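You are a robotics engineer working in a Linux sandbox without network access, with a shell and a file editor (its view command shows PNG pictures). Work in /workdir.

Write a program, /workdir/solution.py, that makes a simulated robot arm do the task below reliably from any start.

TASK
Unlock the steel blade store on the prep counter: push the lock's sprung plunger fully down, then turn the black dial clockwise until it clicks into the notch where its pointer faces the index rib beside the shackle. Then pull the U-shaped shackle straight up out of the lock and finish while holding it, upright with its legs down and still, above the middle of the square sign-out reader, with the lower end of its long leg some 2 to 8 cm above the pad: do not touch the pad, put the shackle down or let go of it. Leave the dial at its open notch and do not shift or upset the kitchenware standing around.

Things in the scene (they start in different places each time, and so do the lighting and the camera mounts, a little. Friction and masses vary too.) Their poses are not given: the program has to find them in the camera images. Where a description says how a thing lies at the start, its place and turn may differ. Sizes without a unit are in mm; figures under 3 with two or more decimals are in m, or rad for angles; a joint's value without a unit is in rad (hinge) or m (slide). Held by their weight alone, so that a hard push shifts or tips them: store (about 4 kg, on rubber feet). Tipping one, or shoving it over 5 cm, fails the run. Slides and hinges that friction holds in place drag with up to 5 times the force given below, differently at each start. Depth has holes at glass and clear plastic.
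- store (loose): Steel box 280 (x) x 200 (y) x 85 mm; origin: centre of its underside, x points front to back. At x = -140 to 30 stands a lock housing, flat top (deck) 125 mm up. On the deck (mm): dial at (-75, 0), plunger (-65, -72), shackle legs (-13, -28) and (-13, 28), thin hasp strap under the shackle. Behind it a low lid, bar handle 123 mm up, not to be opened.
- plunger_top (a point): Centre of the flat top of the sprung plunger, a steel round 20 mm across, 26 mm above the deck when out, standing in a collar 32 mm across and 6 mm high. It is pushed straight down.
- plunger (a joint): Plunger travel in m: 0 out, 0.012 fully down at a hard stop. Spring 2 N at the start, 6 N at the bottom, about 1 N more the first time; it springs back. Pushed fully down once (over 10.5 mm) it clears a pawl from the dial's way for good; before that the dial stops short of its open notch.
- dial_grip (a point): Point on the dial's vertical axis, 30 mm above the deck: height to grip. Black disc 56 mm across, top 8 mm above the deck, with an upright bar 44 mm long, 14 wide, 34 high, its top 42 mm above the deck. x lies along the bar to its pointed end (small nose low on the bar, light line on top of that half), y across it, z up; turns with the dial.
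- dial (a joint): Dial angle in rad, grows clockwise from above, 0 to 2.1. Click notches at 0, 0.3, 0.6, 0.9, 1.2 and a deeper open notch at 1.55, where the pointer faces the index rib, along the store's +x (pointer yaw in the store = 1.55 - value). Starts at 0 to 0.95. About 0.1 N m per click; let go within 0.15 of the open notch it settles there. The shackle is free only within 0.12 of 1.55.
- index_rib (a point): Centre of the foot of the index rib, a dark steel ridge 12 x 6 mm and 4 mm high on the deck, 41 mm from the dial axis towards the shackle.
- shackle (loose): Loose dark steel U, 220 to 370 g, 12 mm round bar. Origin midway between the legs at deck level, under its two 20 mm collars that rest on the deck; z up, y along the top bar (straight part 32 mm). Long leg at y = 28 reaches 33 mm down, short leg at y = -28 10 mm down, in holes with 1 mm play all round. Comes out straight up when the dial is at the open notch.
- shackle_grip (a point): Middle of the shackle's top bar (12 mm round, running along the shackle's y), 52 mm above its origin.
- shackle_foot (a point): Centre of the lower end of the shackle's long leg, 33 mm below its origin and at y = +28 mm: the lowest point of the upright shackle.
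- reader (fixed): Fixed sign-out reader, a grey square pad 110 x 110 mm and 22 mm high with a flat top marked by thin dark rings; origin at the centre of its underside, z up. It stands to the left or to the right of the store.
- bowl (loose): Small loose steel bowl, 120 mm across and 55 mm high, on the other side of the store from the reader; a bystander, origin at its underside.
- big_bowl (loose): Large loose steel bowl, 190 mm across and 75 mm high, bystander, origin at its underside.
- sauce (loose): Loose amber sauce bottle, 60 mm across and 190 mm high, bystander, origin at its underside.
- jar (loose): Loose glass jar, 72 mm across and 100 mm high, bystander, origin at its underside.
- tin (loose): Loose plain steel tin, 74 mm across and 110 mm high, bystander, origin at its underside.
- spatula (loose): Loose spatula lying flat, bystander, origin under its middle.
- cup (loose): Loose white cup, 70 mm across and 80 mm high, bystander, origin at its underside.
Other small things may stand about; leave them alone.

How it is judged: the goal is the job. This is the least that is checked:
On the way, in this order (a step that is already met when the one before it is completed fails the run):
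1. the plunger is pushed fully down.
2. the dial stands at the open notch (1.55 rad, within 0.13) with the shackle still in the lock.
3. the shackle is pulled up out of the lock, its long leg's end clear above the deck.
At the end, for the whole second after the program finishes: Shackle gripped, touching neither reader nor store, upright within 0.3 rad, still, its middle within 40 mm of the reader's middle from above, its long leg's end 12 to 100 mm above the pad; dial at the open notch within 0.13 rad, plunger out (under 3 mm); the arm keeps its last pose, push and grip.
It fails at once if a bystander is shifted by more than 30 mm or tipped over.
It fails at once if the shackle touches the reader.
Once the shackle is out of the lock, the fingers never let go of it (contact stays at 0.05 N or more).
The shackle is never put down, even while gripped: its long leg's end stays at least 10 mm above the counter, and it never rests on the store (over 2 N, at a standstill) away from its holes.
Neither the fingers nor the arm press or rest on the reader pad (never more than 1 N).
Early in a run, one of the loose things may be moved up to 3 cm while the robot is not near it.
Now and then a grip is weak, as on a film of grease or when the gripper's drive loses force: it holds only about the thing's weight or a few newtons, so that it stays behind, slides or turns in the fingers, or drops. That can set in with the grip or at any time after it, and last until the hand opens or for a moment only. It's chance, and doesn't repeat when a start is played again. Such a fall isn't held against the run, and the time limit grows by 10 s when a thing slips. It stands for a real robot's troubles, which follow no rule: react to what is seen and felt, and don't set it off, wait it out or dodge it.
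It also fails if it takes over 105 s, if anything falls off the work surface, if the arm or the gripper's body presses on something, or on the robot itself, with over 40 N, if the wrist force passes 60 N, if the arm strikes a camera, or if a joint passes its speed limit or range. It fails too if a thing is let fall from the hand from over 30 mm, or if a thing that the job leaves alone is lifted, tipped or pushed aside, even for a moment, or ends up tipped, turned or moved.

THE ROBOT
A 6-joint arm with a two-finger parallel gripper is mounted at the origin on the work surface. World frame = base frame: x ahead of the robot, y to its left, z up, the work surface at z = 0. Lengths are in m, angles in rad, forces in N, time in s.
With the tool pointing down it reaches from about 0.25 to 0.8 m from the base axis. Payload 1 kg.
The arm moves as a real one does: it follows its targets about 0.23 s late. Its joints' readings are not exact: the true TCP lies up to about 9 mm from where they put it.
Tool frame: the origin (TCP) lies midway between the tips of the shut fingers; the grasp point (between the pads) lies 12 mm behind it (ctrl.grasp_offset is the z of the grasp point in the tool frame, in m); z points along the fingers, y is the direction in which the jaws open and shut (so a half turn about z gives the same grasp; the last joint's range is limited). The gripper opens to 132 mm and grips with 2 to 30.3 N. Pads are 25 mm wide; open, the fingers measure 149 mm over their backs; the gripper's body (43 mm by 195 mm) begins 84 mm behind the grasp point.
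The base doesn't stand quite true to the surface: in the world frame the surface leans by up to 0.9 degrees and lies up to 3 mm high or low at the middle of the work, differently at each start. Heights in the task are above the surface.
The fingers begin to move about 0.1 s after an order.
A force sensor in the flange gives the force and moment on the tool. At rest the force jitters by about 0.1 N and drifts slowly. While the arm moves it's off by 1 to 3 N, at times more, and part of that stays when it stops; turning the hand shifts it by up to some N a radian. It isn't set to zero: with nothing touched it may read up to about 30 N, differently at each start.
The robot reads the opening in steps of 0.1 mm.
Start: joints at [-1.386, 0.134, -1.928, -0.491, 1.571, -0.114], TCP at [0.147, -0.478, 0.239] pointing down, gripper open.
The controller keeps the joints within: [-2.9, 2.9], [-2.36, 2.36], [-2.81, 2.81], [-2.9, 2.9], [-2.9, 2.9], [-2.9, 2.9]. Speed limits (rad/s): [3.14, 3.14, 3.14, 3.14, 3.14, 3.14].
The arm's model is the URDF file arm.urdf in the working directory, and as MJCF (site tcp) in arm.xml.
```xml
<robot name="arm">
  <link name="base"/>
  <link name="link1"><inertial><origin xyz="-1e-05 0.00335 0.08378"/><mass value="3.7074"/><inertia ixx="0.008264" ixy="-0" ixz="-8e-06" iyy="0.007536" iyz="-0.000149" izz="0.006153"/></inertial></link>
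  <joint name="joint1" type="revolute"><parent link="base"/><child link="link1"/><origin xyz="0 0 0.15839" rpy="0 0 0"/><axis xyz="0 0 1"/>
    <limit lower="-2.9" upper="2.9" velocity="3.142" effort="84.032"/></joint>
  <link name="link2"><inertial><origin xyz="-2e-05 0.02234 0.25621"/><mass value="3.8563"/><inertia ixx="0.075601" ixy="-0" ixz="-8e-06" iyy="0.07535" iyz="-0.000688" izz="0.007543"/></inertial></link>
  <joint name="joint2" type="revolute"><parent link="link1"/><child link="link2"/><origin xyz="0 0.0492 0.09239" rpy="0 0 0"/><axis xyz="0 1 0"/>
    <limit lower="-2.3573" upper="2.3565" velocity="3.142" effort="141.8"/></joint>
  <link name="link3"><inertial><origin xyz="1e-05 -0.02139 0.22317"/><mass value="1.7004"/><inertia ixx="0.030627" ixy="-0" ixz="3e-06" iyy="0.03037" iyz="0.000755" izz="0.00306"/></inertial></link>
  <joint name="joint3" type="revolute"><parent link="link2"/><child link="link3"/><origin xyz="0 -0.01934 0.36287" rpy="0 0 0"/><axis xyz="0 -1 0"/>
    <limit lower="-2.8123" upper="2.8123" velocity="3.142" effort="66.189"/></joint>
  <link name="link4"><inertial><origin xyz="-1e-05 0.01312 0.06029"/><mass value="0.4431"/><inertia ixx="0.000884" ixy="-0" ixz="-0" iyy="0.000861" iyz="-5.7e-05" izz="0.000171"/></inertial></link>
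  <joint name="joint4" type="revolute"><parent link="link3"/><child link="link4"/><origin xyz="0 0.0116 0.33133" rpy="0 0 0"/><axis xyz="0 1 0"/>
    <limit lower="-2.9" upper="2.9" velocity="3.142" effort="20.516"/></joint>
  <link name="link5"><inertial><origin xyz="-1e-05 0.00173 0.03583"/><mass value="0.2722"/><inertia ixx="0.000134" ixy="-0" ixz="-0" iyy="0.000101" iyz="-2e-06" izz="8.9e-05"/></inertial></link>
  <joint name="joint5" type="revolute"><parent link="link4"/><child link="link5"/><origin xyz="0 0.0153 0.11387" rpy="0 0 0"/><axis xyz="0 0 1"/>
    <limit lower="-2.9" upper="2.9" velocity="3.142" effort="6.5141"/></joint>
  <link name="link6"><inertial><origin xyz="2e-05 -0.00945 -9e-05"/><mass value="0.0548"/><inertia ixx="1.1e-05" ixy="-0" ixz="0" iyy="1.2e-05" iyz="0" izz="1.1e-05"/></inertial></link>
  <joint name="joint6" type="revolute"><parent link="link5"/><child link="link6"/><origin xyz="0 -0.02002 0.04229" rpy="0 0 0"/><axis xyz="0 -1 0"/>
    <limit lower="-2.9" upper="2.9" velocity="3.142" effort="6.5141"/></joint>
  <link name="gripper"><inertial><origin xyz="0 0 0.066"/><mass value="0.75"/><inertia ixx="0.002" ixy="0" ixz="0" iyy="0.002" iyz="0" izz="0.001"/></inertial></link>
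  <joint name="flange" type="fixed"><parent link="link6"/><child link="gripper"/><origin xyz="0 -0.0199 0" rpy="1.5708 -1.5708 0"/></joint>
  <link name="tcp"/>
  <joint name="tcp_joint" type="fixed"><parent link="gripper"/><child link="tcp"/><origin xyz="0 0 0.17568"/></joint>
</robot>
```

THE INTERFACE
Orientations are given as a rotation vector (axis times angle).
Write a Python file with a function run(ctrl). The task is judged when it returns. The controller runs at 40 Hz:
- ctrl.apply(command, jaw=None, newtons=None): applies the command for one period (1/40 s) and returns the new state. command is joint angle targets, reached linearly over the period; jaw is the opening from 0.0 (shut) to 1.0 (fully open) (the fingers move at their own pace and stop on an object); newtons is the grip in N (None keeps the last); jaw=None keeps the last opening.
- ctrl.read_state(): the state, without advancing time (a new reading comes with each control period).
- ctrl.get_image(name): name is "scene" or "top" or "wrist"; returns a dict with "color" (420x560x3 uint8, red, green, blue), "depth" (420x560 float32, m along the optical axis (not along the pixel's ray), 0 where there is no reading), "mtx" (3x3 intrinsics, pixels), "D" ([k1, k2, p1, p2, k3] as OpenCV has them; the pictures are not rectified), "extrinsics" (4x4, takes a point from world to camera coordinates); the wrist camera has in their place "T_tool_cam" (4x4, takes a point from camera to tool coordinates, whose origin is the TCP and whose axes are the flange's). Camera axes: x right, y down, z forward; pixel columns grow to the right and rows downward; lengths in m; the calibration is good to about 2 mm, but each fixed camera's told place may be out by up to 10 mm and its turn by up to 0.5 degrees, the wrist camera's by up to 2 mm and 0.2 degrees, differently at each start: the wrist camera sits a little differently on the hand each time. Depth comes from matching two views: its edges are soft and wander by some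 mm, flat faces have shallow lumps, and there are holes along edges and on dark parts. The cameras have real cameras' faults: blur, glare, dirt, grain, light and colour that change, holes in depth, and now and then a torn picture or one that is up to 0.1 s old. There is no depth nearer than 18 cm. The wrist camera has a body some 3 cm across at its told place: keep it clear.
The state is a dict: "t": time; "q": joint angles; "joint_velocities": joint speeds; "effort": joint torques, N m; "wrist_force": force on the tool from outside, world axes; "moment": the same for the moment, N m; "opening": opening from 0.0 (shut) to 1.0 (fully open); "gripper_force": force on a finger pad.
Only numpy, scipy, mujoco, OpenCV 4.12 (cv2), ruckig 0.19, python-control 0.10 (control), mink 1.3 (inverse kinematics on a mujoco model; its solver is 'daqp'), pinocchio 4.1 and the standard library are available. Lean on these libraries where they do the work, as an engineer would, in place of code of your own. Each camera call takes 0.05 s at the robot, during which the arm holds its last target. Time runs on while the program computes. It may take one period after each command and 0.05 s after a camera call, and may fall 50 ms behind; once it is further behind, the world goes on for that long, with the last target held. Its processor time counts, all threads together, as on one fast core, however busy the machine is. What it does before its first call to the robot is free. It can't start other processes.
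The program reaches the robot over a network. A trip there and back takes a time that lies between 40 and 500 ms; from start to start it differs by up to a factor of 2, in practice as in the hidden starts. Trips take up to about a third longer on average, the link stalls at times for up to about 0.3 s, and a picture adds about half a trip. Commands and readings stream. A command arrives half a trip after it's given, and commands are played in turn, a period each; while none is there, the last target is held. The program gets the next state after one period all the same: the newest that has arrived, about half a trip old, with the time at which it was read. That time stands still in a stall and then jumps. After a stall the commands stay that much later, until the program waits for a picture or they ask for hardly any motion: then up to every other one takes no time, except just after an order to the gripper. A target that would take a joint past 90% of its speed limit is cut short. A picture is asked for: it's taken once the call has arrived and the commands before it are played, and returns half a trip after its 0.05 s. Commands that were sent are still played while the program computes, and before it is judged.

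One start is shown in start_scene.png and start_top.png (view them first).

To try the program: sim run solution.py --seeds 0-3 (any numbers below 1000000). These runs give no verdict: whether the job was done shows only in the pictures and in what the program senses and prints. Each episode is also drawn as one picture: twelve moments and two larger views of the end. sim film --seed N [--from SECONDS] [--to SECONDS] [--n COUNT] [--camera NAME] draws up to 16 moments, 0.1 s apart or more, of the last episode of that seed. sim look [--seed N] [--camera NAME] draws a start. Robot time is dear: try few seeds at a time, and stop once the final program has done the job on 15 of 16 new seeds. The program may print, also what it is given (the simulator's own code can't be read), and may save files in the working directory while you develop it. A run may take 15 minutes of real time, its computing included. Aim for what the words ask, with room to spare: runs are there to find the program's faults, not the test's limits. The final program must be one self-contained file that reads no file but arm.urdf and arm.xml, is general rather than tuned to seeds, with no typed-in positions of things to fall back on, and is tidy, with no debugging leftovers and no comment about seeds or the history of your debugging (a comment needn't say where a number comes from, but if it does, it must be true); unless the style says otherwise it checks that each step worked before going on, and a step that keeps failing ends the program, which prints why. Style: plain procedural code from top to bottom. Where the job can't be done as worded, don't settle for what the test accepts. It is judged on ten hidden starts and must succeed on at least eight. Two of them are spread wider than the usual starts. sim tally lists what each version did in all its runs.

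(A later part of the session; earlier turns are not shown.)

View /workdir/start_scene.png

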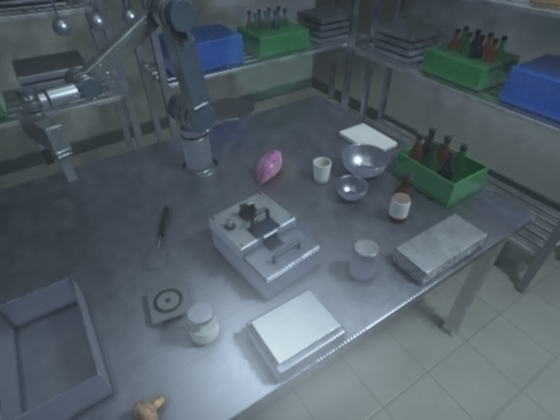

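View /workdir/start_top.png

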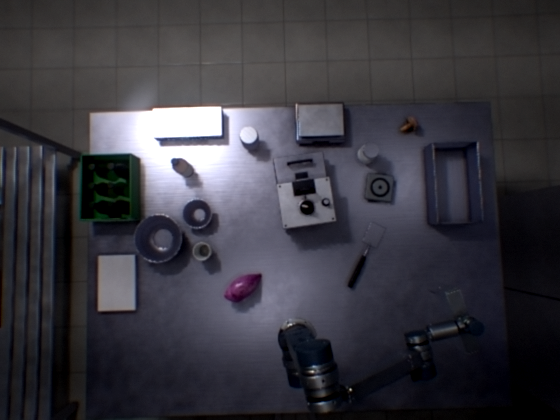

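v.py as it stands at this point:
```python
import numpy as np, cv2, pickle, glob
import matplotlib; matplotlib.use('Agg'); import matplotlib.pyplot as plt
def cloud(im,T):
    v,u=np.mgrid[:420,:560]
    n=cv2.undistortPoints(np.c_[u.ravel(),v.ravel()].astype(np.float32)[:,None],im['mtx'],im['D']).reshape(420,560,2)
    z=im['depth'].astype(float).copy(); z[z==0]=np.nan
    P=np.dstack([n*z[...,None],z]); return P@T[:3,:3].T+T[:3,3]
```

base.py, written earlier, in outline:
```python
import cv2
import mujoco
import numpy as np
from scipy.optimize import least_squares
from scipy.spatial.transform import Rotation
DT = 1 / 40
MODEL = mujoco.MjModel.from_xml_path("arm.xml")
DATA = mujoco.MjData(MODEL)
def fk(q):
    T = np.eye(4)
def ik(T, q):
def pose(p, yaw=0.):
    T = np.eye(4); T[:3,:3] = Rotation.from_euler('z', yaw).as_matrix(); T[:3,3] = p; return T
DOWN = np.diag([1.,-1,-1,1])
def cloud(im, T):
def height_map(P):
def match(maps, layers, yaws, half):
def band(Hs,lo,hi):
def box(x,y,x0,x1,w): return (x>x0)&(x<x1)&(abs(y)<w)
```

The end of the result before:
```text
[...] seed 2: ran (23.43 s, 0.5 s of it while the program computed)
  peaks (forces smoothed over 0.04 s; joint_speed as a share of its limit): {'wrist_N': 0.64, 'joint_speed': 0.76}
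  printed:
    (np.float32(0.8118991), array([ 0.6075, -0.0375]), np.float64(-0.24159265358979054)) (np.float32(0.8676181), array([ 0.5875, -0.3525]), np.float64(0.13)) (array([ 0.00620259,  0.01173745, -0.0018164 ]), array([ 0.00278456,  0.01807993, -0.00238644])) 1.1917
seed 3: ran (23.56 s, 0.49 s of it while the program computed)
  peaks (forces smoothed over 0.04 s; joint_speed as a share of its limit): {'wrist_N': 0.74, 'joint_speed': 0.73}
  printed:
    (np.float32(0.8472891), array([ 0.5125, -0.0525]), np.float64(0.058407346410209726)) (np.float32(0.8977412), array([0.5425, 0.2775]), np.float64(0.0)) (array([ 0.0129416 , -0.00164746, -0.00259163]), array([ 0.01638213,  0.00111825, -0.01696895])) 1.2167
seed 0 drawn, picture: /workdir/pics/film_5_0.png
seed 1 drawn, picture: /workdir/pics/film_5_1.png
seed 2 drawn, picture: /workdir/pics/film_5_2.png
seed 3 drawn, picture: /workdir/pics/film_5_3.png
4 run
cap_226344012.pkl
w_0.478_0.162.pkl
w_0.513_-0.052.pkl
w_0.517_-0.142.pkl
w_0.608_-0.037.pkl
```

```bash
cd /workdir; python - <<'E'
from v import *
from base import fk
for k,f in enumerate(sorted(glob.glob('data/w_*'))):
    D=pickle.load(open(f,'rb'))
    ims=[v[0]['color'] for v in D['views']]+[cv2.resize(D['side']['color'][60:270,140:420],(560,420))]
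    im,s=D['views'][1]; P=cloud(im,fk(s['q'])@im['T_tool_cam'])
    ims.append((plt.cm.turbo((P[...,2]-D['S'][2,3]-.1)/.09)[...,:3]*255).astype(np.uint8))
    cv2.imwrite(f'm{k}.png',np.vstack([np.hstack(ims[i:i+3]) for i in (0,3,6)])[...,::-1])
E
```

View /workdir/m0.png

View /workdir/m3.png

View /workdir/pics/film_5_0.png

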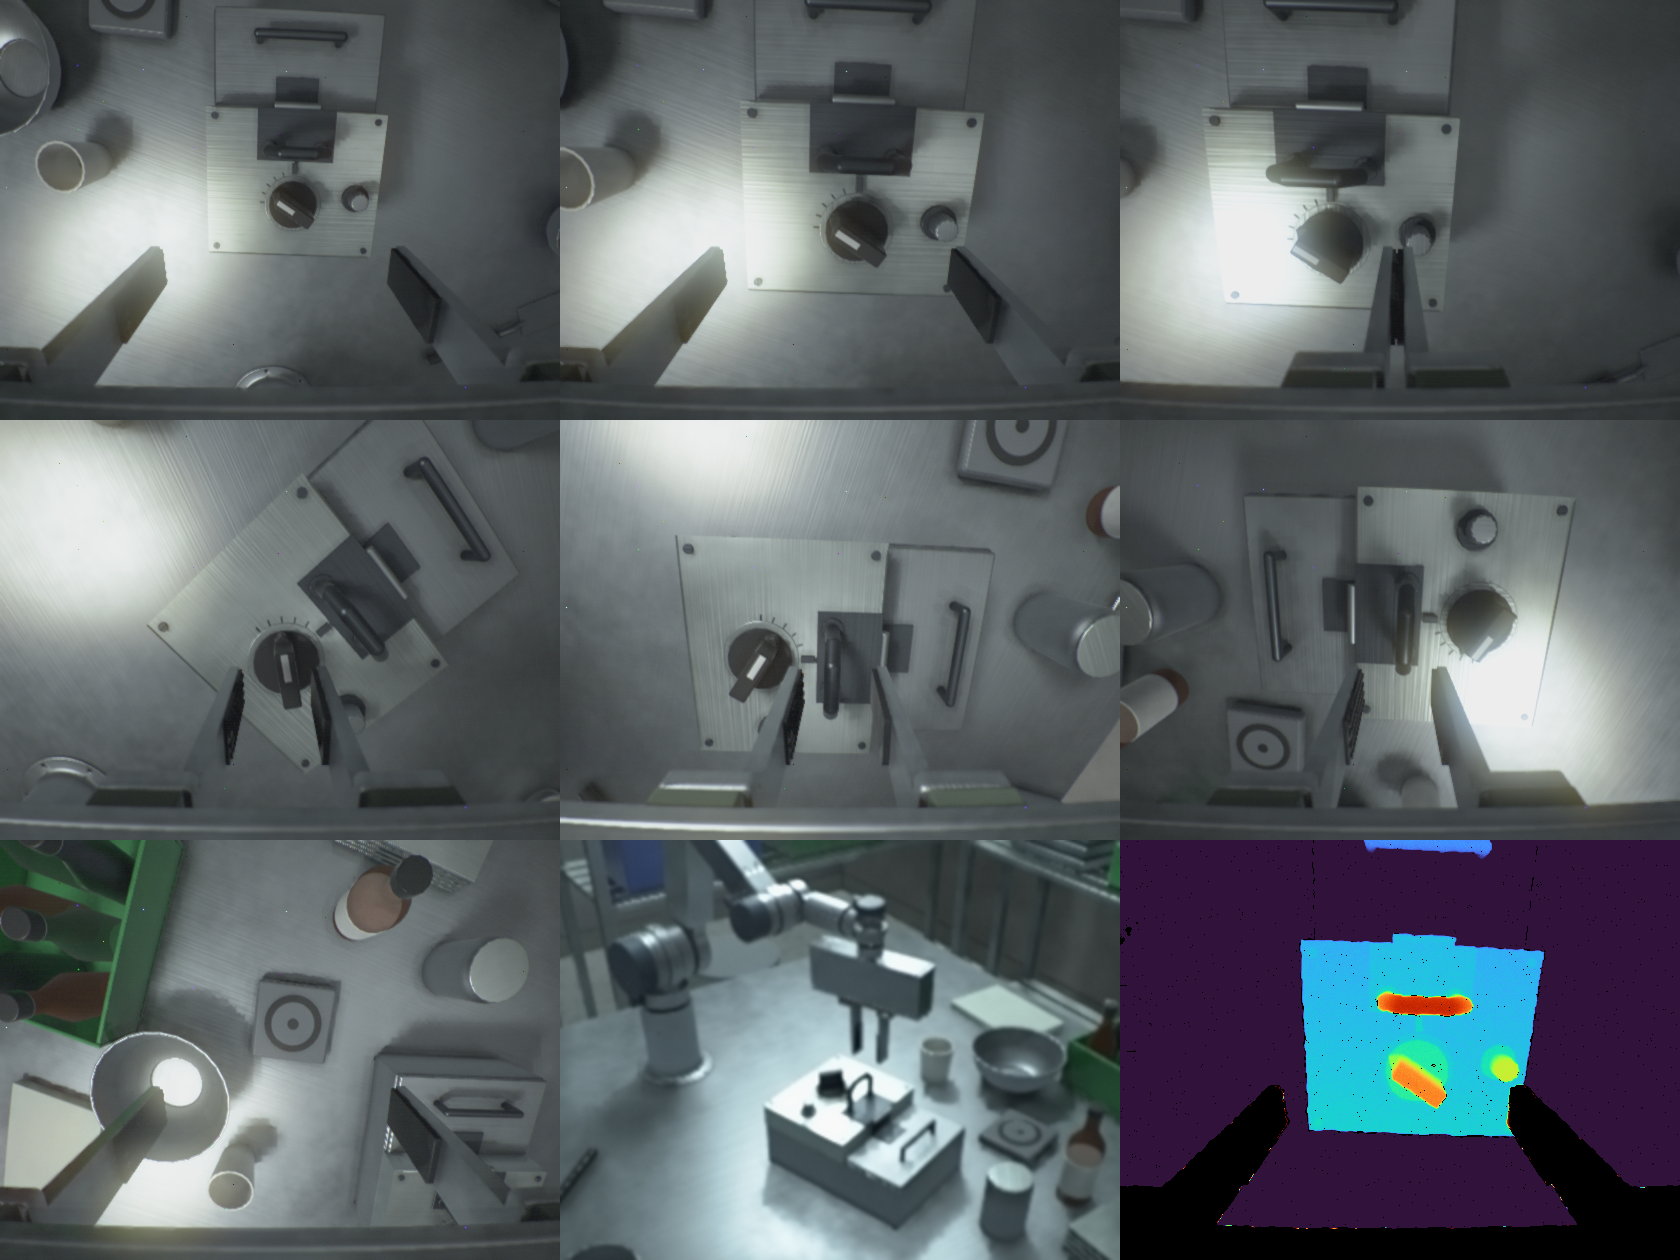

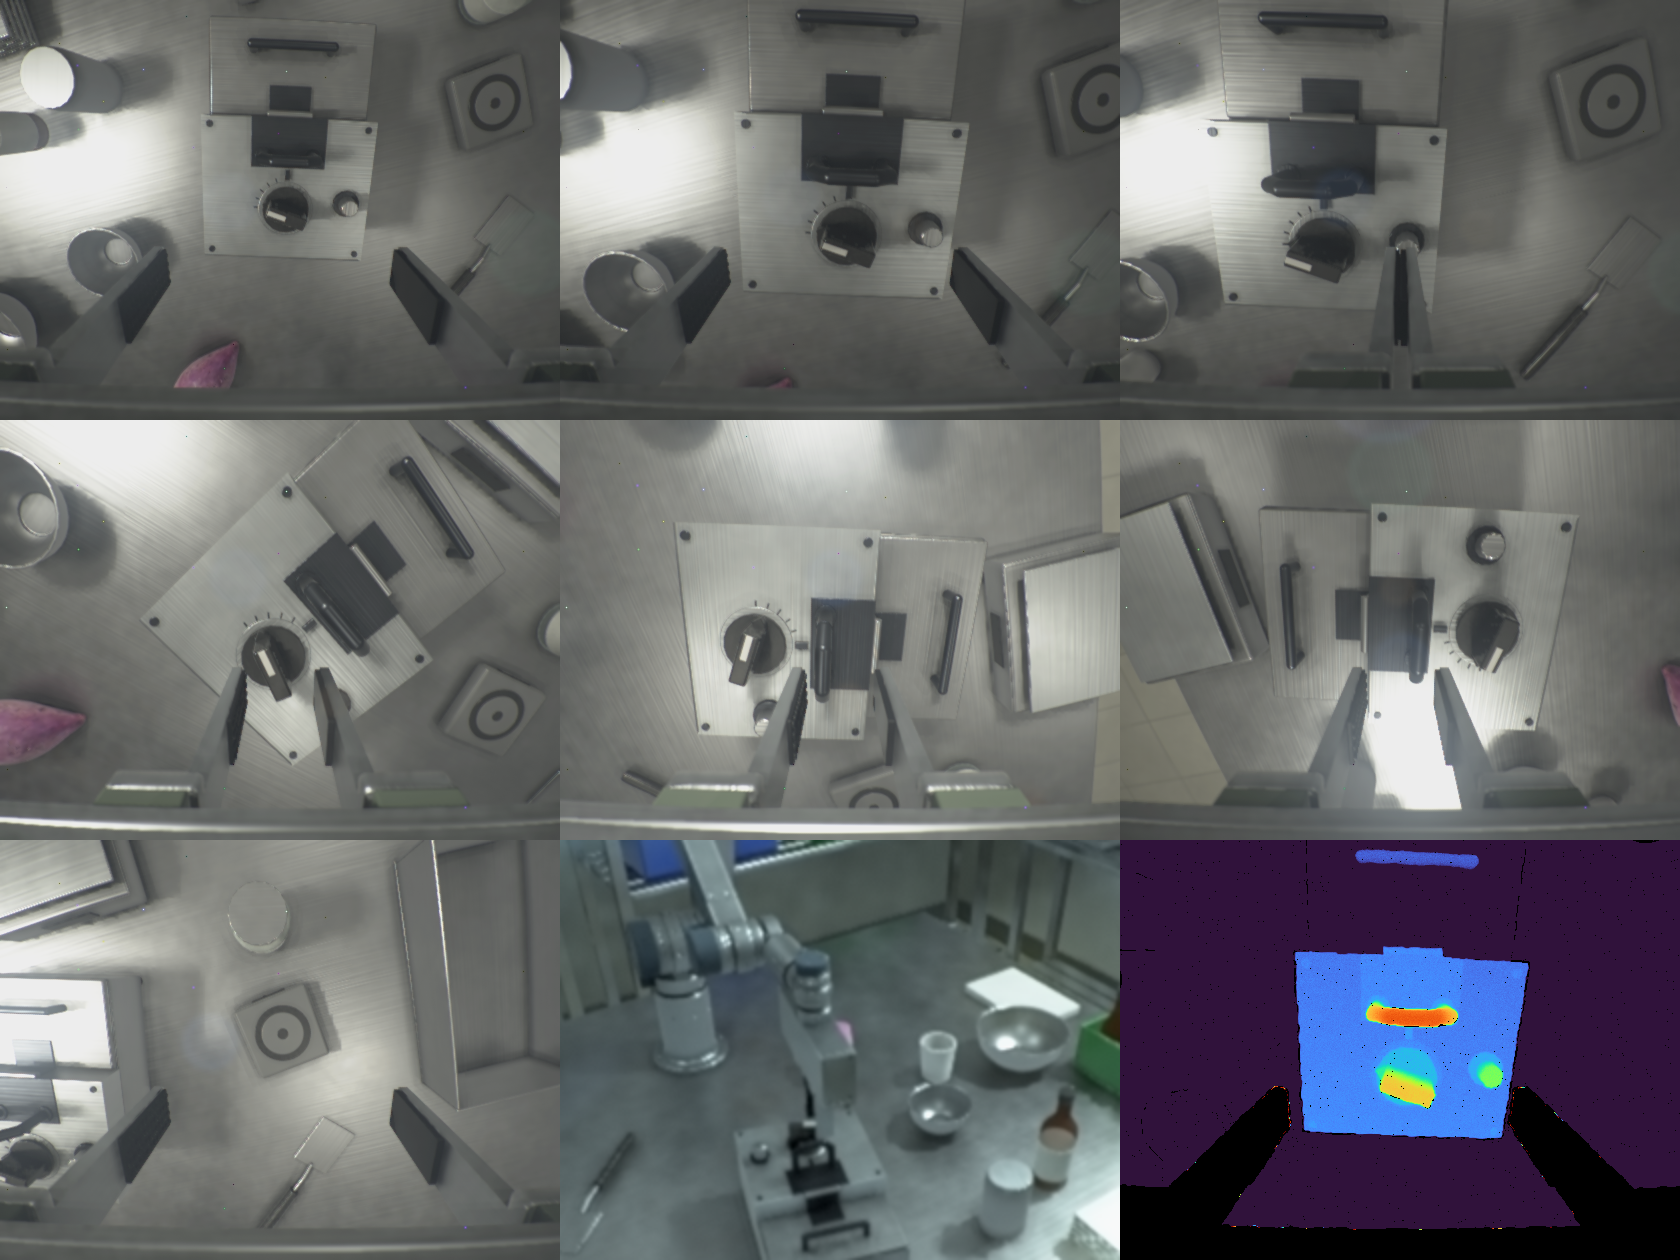

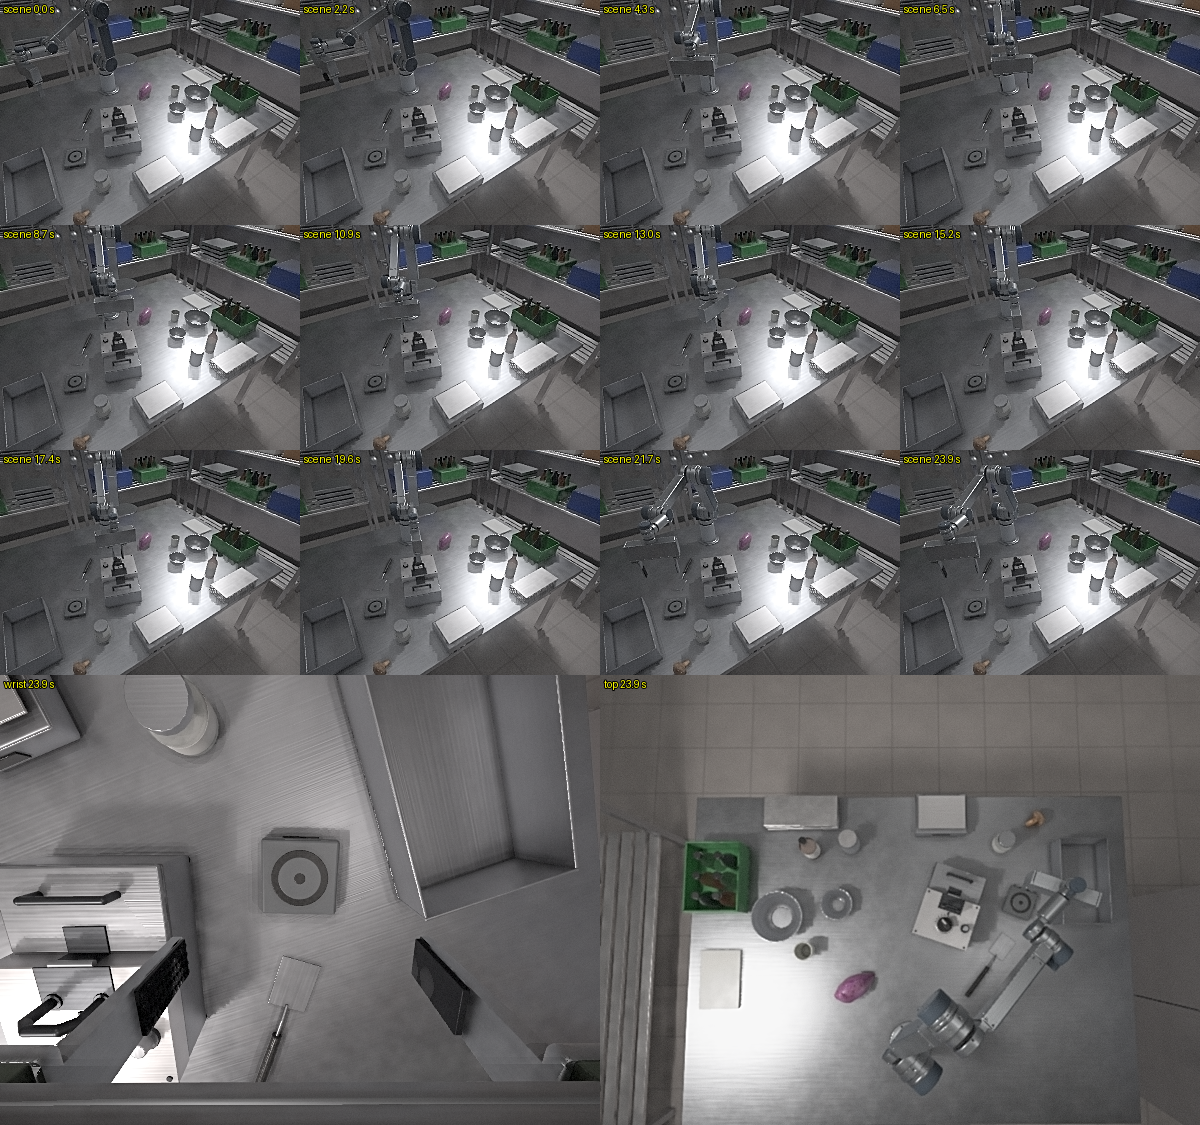

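```bash
cd /workdir; cat > a1.py <<'E'
from v import *
from base import fk,pose
import base
fig,ax=plt.subplots(4,6,figsize=(24,17))
for k,f in enumerate(sorted(glob.glob('data/w_*'))):
    D=pickle.load(open(f,'rb')); S=D['S']
    for j,(im,s) in enumerate(D['views'][:6]):
        C=np.linalg.inv(S)@fk(s['q'])@im['T_tool_cam']
        P=base.cloud(im,C); Q=P[(abs(P[:,0]+.055)<.075)&(abs(P[:,1])<.09)&(abs(P[:,2]-.125)<.02)]
        A=np.c_[Q[:,0]+.055,Q[:,1],np.ones(len(Q))]; c=np.array([0,0,np.median(Q[:,2])])
        for tol in(.004,.002,.0012,.001):
            m=abs(Q[:,2]-A@c)<tol; c=np.linalg.lstsq(A[m],Q[m,2],rcond=None)[0]
        h=P[:,2]-np.c_[P[:,0]+.055,P[:,1],np.ones(len(P))]@c
        print(k,j,c.round(4),(Q[m,2]-A[m]@c).std().round(4),'table',np.median(h[abs(h+.125)<.012]).round(4),'plunger',np.percentile(h[np.hypot(P[:,0]+.065,P[:,1]+.072)<.02],90).round(4))
        if j in (1,3,4):
            g=np.arange(.12,-.12,-.0005); Y,X=np.meshgrid(g,g-.055)
            W=np.dstack([X,Y,c[0]*(X+.055)+c[1]*Y+c[2]]).reshape(-1,3); Ci=np.linalg.inv(C)
            uv=cv2.projectPoints(W@Ci[:3,:3].T+Ci[:3,3],np.zeros(3),np.zeros(3),im['mtx'],im['D'])[0].reshape(480,480,2).astype(np.float32)
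            i={1:0,3:1,4:2}[j]
            ax[k,2*i].imshow(cv2.remap(im['color'],uv[...,0],uv[...,1],1),extent=[120,-120,-175,65])
            m=(h>-.01); o=np.argsort(h[m]); a=ax[k,2*i+1]; a.scatter(P[m,1][o]*1e3,P[m,0][o]*1e3,c=h[m][o],s=2,cmap='turbo',vmin=-.005,vmax=.06); a.set_xlim(120,-120); a.set_ylim(-175,65); a.set_aspect(1)
plt.tight_layout(); plt.savefig('m.png',dpi=85)
fig,ax=plt.subplots(4,1,figsize=(18,12))
L=D['log']; t=np.arange(len(L))/40
ax[0].plot(t,[fk(q)[:3,3] for q,s in L]); ax[0].plot(t,[fk(s['q'])[:3,3] for q,s in L],'--')
ax[1].plot(t,[(fk(s['q'])-fk(q))[:3,3]*1e3 for q,s in L]); ax[1].set_ylim(-3,3)
ax[2].plot(t,[s['wrist_force'] for q,s in L]); ax[3].plot(t,[s['opening'] for q,s in L]);ax[3].plot(t,[s['gripper_force']/30 for q,s in L]); ax[3].plot(t,[s['moment'] for q,s in L])
plt.tight_layout(); plt.savefig('m1.png',dpi=85)
E
python a1.py
```

View /workdir/m.png

View /workdir/m1.png

```text
0 0 [-0.0247  0.001   0.1236] 0.0005 table -0.125 plunger 0.0252
0 1 [-0.0255  0.0012  0.1237] 0.0005 table -0.1253 plunger 0.0253
0 2 [-0.0247  0.0036  0.124 ] 0.0005 table -0.1255 plunger 0.0254
0 3 [-0.0257 -0.001   0.1238] 0.0005 table -0.125 plunger 0.0249
0 4 [-0.0254 -0.0029  0.1245] 0.0005 table -0.1254 plunger 0.0232
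0 5 [-0.0239  0.0021  0.1245] 0.0005 table -0.1255 plunger 0.0255
1 0 [0.0019 0.007  0.1114] 0.0005 table -0.125 plunger 0.026
1 1 [0.0009 0.0068 0.1115] 0.0005 table -0.1251 plunger 0.0258
1 2 [0.0029 0.01   0.1119] 0.0005 table -0.1249 plunger 0.0261
1 3 [1.000e-04 5.000e-03 1.115e-01] 0.0005 table -0.1252 plunger 0.0067
1 4 [0.0004 0.0027 0.1123] 0.0005 table -0.1254 plunger 0.0268
1 5 [0.0026 0.0068 0.1122] 0.0005 table -0.1255 plunger 0.0259
2 0 [-0.0156  0.0061  0.1162] 0.0005 table -0.1255 plunger 0.0257
2 1 [-0.0155  0.0061  0.1166] 0.0005 table -0.1255 plunger 0.0258
2 2 [-0.0149  0.0092  0.1169] 0.0005 table -0.1255 plunger 0.0259
2 3 [-0.0174  0.0038  0.1168] 0.0005 table -0.1254 plunger 0.0118
2 4 [-0.0176  0.0005  0.1175] 0.0005 table -0.1257 plunger 0.0262
2 5 [-0.0127  0.0059  0.1172] 0.0005 table -0.1259 plunger 0.026
3 0 [-0.0106  0.0015  0.1145] 0.0005 table -0.1252 plunger 0.0248
3 1 [-0.0102  0.0016  0.1146] 0.0005 table -0.1253 plunger 0.0247
3 2 [-0.01    0.0038  0.1145] 0.0005 table -0.1254 plunger 0.0248
3 3 [-0.0096  0.0015  0.1148] 0.0005 table -0.125 plunger 0.005
3 4 [-0.0088  0.0009  0.1154] 0.0005 table -0.1253 plunger 0.0264
3 5 [-0.0122  0.0052  0.1154] 0.0005 table -0.1253 plunger 0.0255
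```

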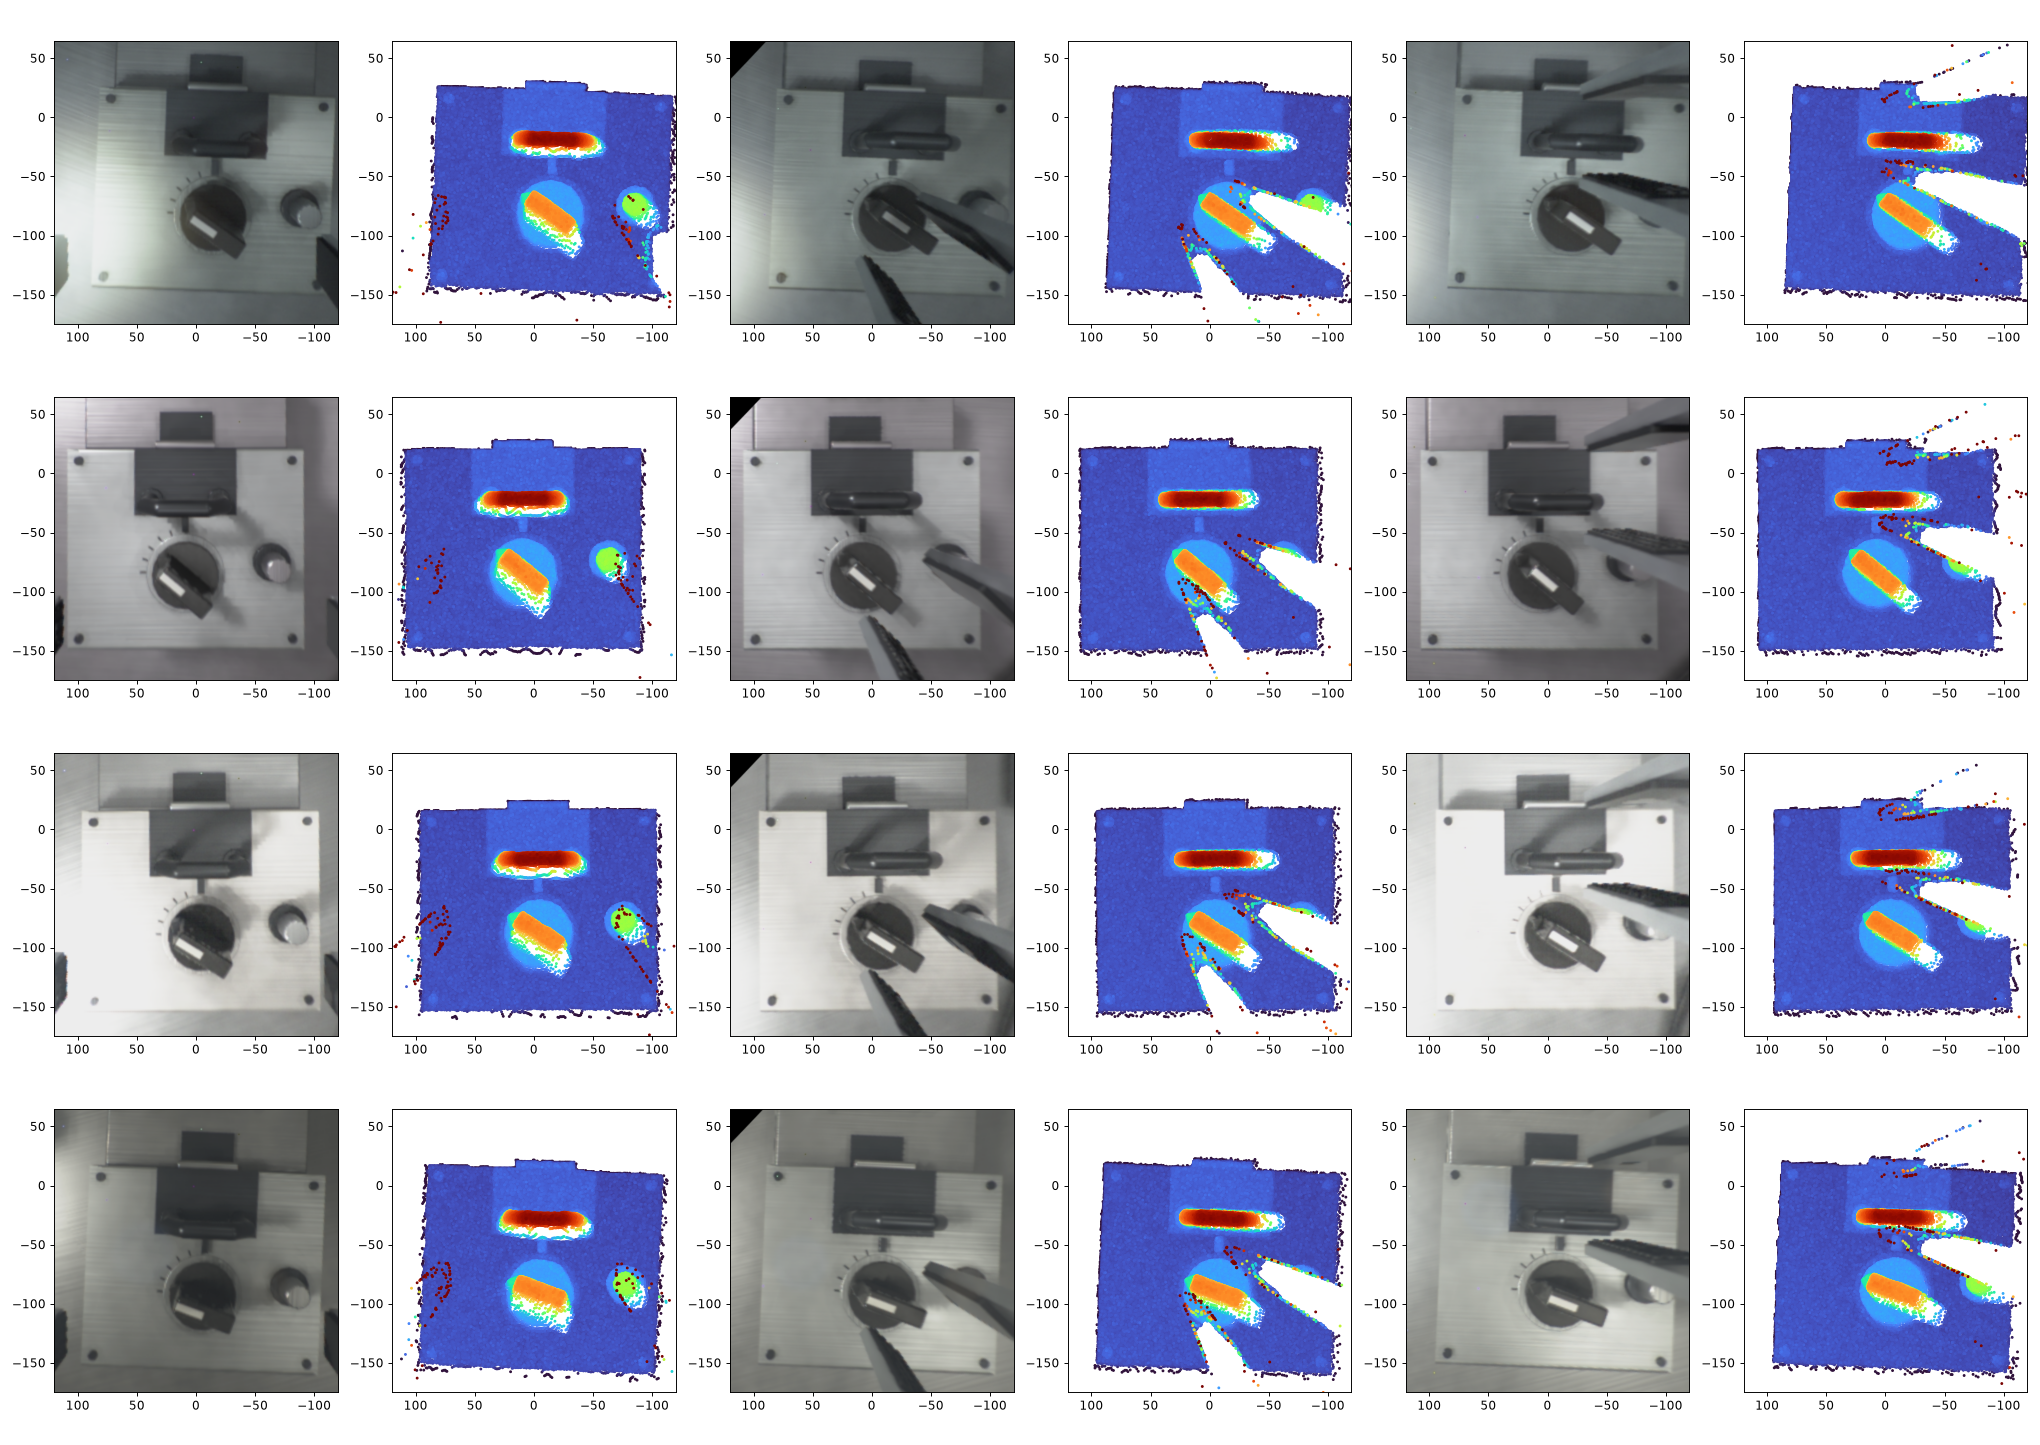

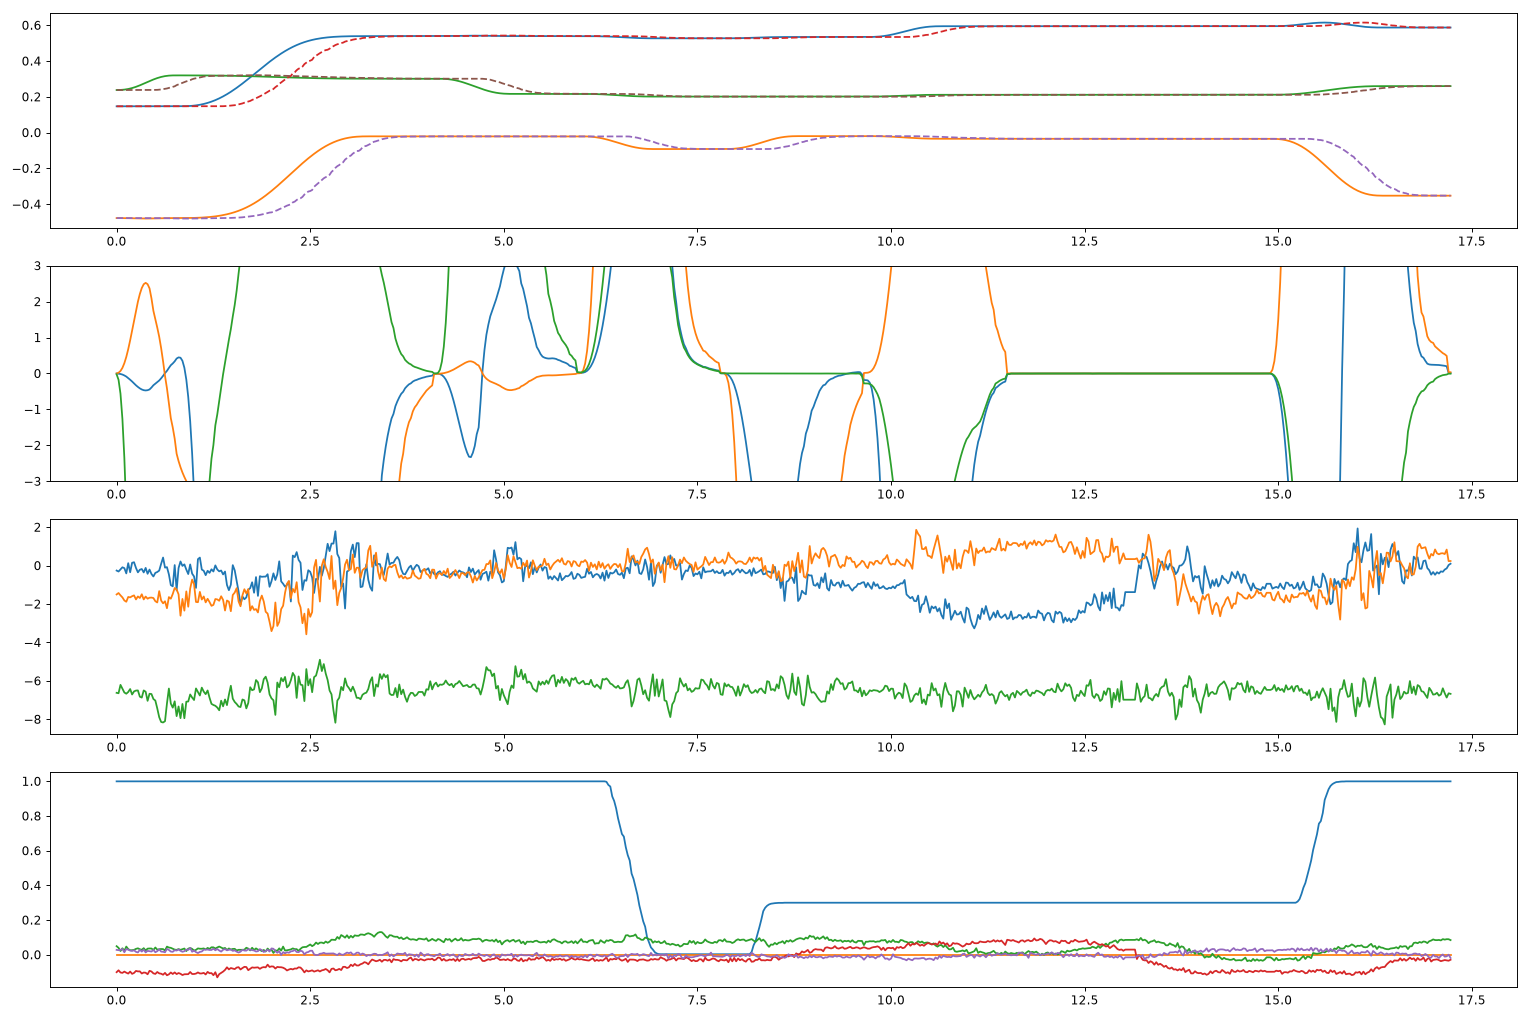

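```bash
cd /workdir; cat > a2.py <<'E'
from v import *
from base import *
import time
def sd_box(P,c,half):
    d=np.abs(P-c)-half
    return np.linalg.norm(np.maximum(d,0),axis=1)+np.minimum(d.max(1),0)
def sd_post(P,c,r,top):
    d=np.c_[np.hypot(*(P[:,:2]-c).T)-r,P[:,2]-top]
    return np.linalg.norm(np.maximum(d,0),axis=1)+np.minimum(d.max(1),0)
def sd_shackle(P):
    y=np.abs(P[:,1])-.016; z=P[:,2]-.040
    d=np.hypot(np.maximum(y,0),np.maximum(z,0))+np.minimum(np.maximum(y,z),0)-.012
    return np.hypot(P[:,0],d)-.006
def tr(T,P): return P@T[:3,:3].T+T[:3,3]
inv=np.linalg.inv
def model(P,a):
    B=tr(inv(pose([-.075,0,0],a)),P)
    return np.min([sd_box(P,[-.055,0,-.06],[.085,.1,.06]),sd_post(P,[-.075,0],.028,.008),sd_post(P,[-.065,-.072],.01,.026),sd_post(P,[-.065,-.072],.016,.006),
       sd_box(B,[0,0,.021],[.022,.007,.021]),np.where(P[:,2]>0.002,sd_shackle(P-[-.013,0,0]),1)],0)
for k,f in enumerate(sorted(glob.glob('data/w_*'))):
    D=pickle.load(open(f,'rb')); S0=D['S']@pose([0,0,.125])
    for j,(im,s) in enumerate(D['views'][:6]):
        W=fk(s['q'])@im['T_tool_cam']; PW=cloud(im,W)
        P=tr(inv(S0),PW); Q=P[(abs(P[:,0]+.055)<.075)&(abs(P[:,1])<.09)&(abs(P[:,2])<.02)]
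        A=np.c_[Q[:,:2],np.ones(len(Q))]; c=np.array([0,0,np.median(Q[:,2])])
        for tol in(.004,.002,.0012,.001):
            m=abs(Q[:,2]-A@c)<tol; c=np.linalg.lstsq(A[m],Q[m,2],rcond=None)[0]
        L=pose([0,0,c[2]]); L[:3,:3]=Rotation.from_rotvec([c[1],-c[0],0]).as_matrix(); S=S0@L
        P=tr(inv(S),PW); P=P[(abs(P[:,0]+.055)<.13)&(abs(P[:,1])<.14)&(P[:,2]>-.002)&(P[:,2]<.06)]
        t=time.time()
        x=np.array([0,0,0,1.])
        for sc,PP in ((.01,P[::10]),(.002,P[::5]),(.0007,P[(P[:,2]>.004)|(abs(P[:,0]+.055)>.075)|(abs(P[:,1])>.09)])):
            if sc<.001:
                PP=tr(inv(pose([x[0],x[1],0],x[2])),P); PP=P[((PP[:,2]>.004)|(abs(PP[:,0]+.055)>.08)|(abs(PP[:,1])>.095))&~((PP[:,0]>0)&(abs(PP[:,1])<.045))]
            x=least_squares(lambda x:model(tr(inv(pose([x[0],x[1],0],x[2])),PP),x[3]),x,loss='cauchy',f_scale=sc,x_scale=[1,1,10,50],max_nfev=15).x
        t=time.time()-t
        S=S@pose([x[0],x[1],0],x[2])
        Ci=inv(W)@S; g=np.arange(-.008,.00801,.00025); X,Y=np.meshgrid(g,g,indexing='ij'); o=[]
        for sx,sy in((-.13,.09),(-.13,-.09),(.02,.09),(.02,-.09)):
            uv=cv2.projectPoints(tr(Ci,np.c_[X.ravel()+sx,Y.ravel()+sy,0*X.ravel()+.001]),np.zeros(3),np.zeros(3),im['mtx'],im['D'])[0].reshape(*X.shape,2).astype(np.float32)
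            I=cv2.remap(im['color'].mean(2).astype(np.float32),uv[...,0],uv[...,1],1); w=np.maximum((np.median(I)+I.min())/2-I,0)
            o.append([(w*X).sum()/w.sum(),(w*Y).sum()/w.sum()])
        print(k,j,'dial xy',((inv(S0)@S@[-.075,0,0,1])[:2]*1e3).round(1),x[2:].round(3),'screws',(np.array(o)*1e3).round(1).tolist(),len(PP),round(t,2))
E
python a2.py
```

```text
0 0 dial xy [-82.8 -14.4] [-0.056  1.039] screws [[-1.6, -1.0], [1.1, -0.6], [-0.2, 0.7], [1.3, 2.1]] 5060 0.25
0 1 dial xy [-82. -14.] [-0.05   0.996] screws [[-1.2, -0.9], [3.3, -4.4], [-0.4, 0.2], [0.7, 1.5]] 9066 0.39
0 2 dial xy [-82.3 -13.1] [-0.043  0.998] screws [[-0.2, -0.5], [0.1, -0.3], [-0.1, -0.8], [0.1, 0.3]] 9211 0.43
0 3 dial xy [-83.2 -15. ] [-0.052  1.023] screws [[-1.3, -1.4], [0.9, -0.8], [-0.3, 0.3], [0.3, 1.7]] 9197 0.4
0 4 dial xy [-83.  -17.9] [-0.036  0.998] screws [[0.3, -0.0], [-0.4, 0.6], [0.2, -0.4], [-0.6, 0.6]] 8114 0.45
0 5 dial xy [-78.7 -14.9] [-0.047  1.011] screws [[-0.3, -1.5], [0.6, -1.1], [5.7, -0.6], [0.6, 0.2]] 10107 0.36
1 0 dial xy [-84.3   8.8] [-0.012  0.891] screws [[-1.9, -0.7], [0.7, -0.8], [-1.8, 1.1], [1.0, 1.5]] 4684 0.31
1 1 dial xy [-83.8   8.7] [-0.007  0.899] screws [[-1.2, -0.2], [0.3, -0.3], [-1.1, 0.7], [0.5, 1.3]] 8233 0.35
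1 2 dial xy [-83.7   9.7] [-0.001  0.875] screws [[-0.8, -0.1], [-0.0, 5.2], [-0.6, -0.5], [-0.1, -0.0]] 9209 0.33
1 3 dial xy [-84.2   8.5] [-0.014  0.895] screws [[-2.0, -0.9], [0.9, -1.0], [-2.0, 1.3], [0.9, 2.2]] 8624 0.48
1 4 dial xy [-84.1   7.2] [0.005 0.884] screws [[-0.3, 0.1], [-0.9, -0.1], [-0.2, -0.3], [-0.7, 0.3]] 8255 0.37
1 5 dial xy [-82.3   8.4] [-0.006  0.887] screws [[-1.1, -1.0], [0.5, -1.2], [-1.2, -0.4], [0.4, 0.1]] 8745 0.32
2 0 dial xy [-88.9  -4.5] [-0.003  1.026] screws [[-1.2, -0.2], [0.3, -0.7], [-0.6, 1.3], [0.9, 1.2]] 4970 0.25
2 1 dial xy [-88.2  -4.3] [-1.000e-03  1.006e+00] screws [[-1.0, -0.4], [0.0, -0.6], [-0.6, 1.0], [0.7, 1.1]] 9034 0.33
2 2 dial xy [-88.5  -2.9] [1.000e-03 1.023e+00] screws [[0.3, -2.5], [0.7, -3.1], [-0.3, -0.0], [0.5, -0.0]] 9780 0.34
2 3 dial xy [-88.   -5.3] [-0.003  1.01 ] screws [[-1.2, -0.6], [0.4, -1.0], [-0.8, 1.1], [0.8, 1.3]] 9109 0.33
2 4 dial xy [-87.   -6.6] [1.000e-03 1.035e+00] screws [[-1.1, -0.2], [-0.1, -0.6], [-0.6, 0.8], [0.3, 1.0]] 8600 0.31
2 5 dial xy [-86.3  -3. ] [0.003 1.012] screws [[1.1, -1.7], [0.0, -0.9], [0.1, -0.1], [0.5, -0.3]] 9937 0.35
3 0 dial xy [-91.4  -6.5] [-0.043  1.258] screws [[-0.8, 0.9], [-0.5, 0.7], [-0.3, 0.5], [-0.2, 0.9]] 4706 0.25
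3 1 dial xy [-91.1  -5.6] [-0.053  1.266] screws [[-1.6, -0.1], [0.5, -0.4], [-0.8, 0.8], [1.0, 1.5]] 8435 0.35
3 2 dial xy [-91.1  -4.3] [-0.045  1.255] screws [[-1.0, -0.2], [-5.3, 3.3], [-0.2, -1.1], [0.1, -0.0]] 9327 0.38
3 3 dial xy [-90.6  -6.5] [-0.056  1.282] screws [[-1.8, -0.9], [0.4, -0.9], [-1.4, 1.1], [1.0, 1.6]] 8598 0.42
3 4 dial xy [-89.5  -7.7] [-0.048  1.258] screws [[-1.0, -0.3], [0.2, -0.1], [-0.5, 0.6], [0.4, 1.2]] 8420 0.4
3 5 dial xy [-88.8  -3.3] [-0.046  1.273] screws [[-0.6, -0.8], [0.0, -0.9], [-0.1, -1.1], [0.3, -0.3]] 9419 0.4
```

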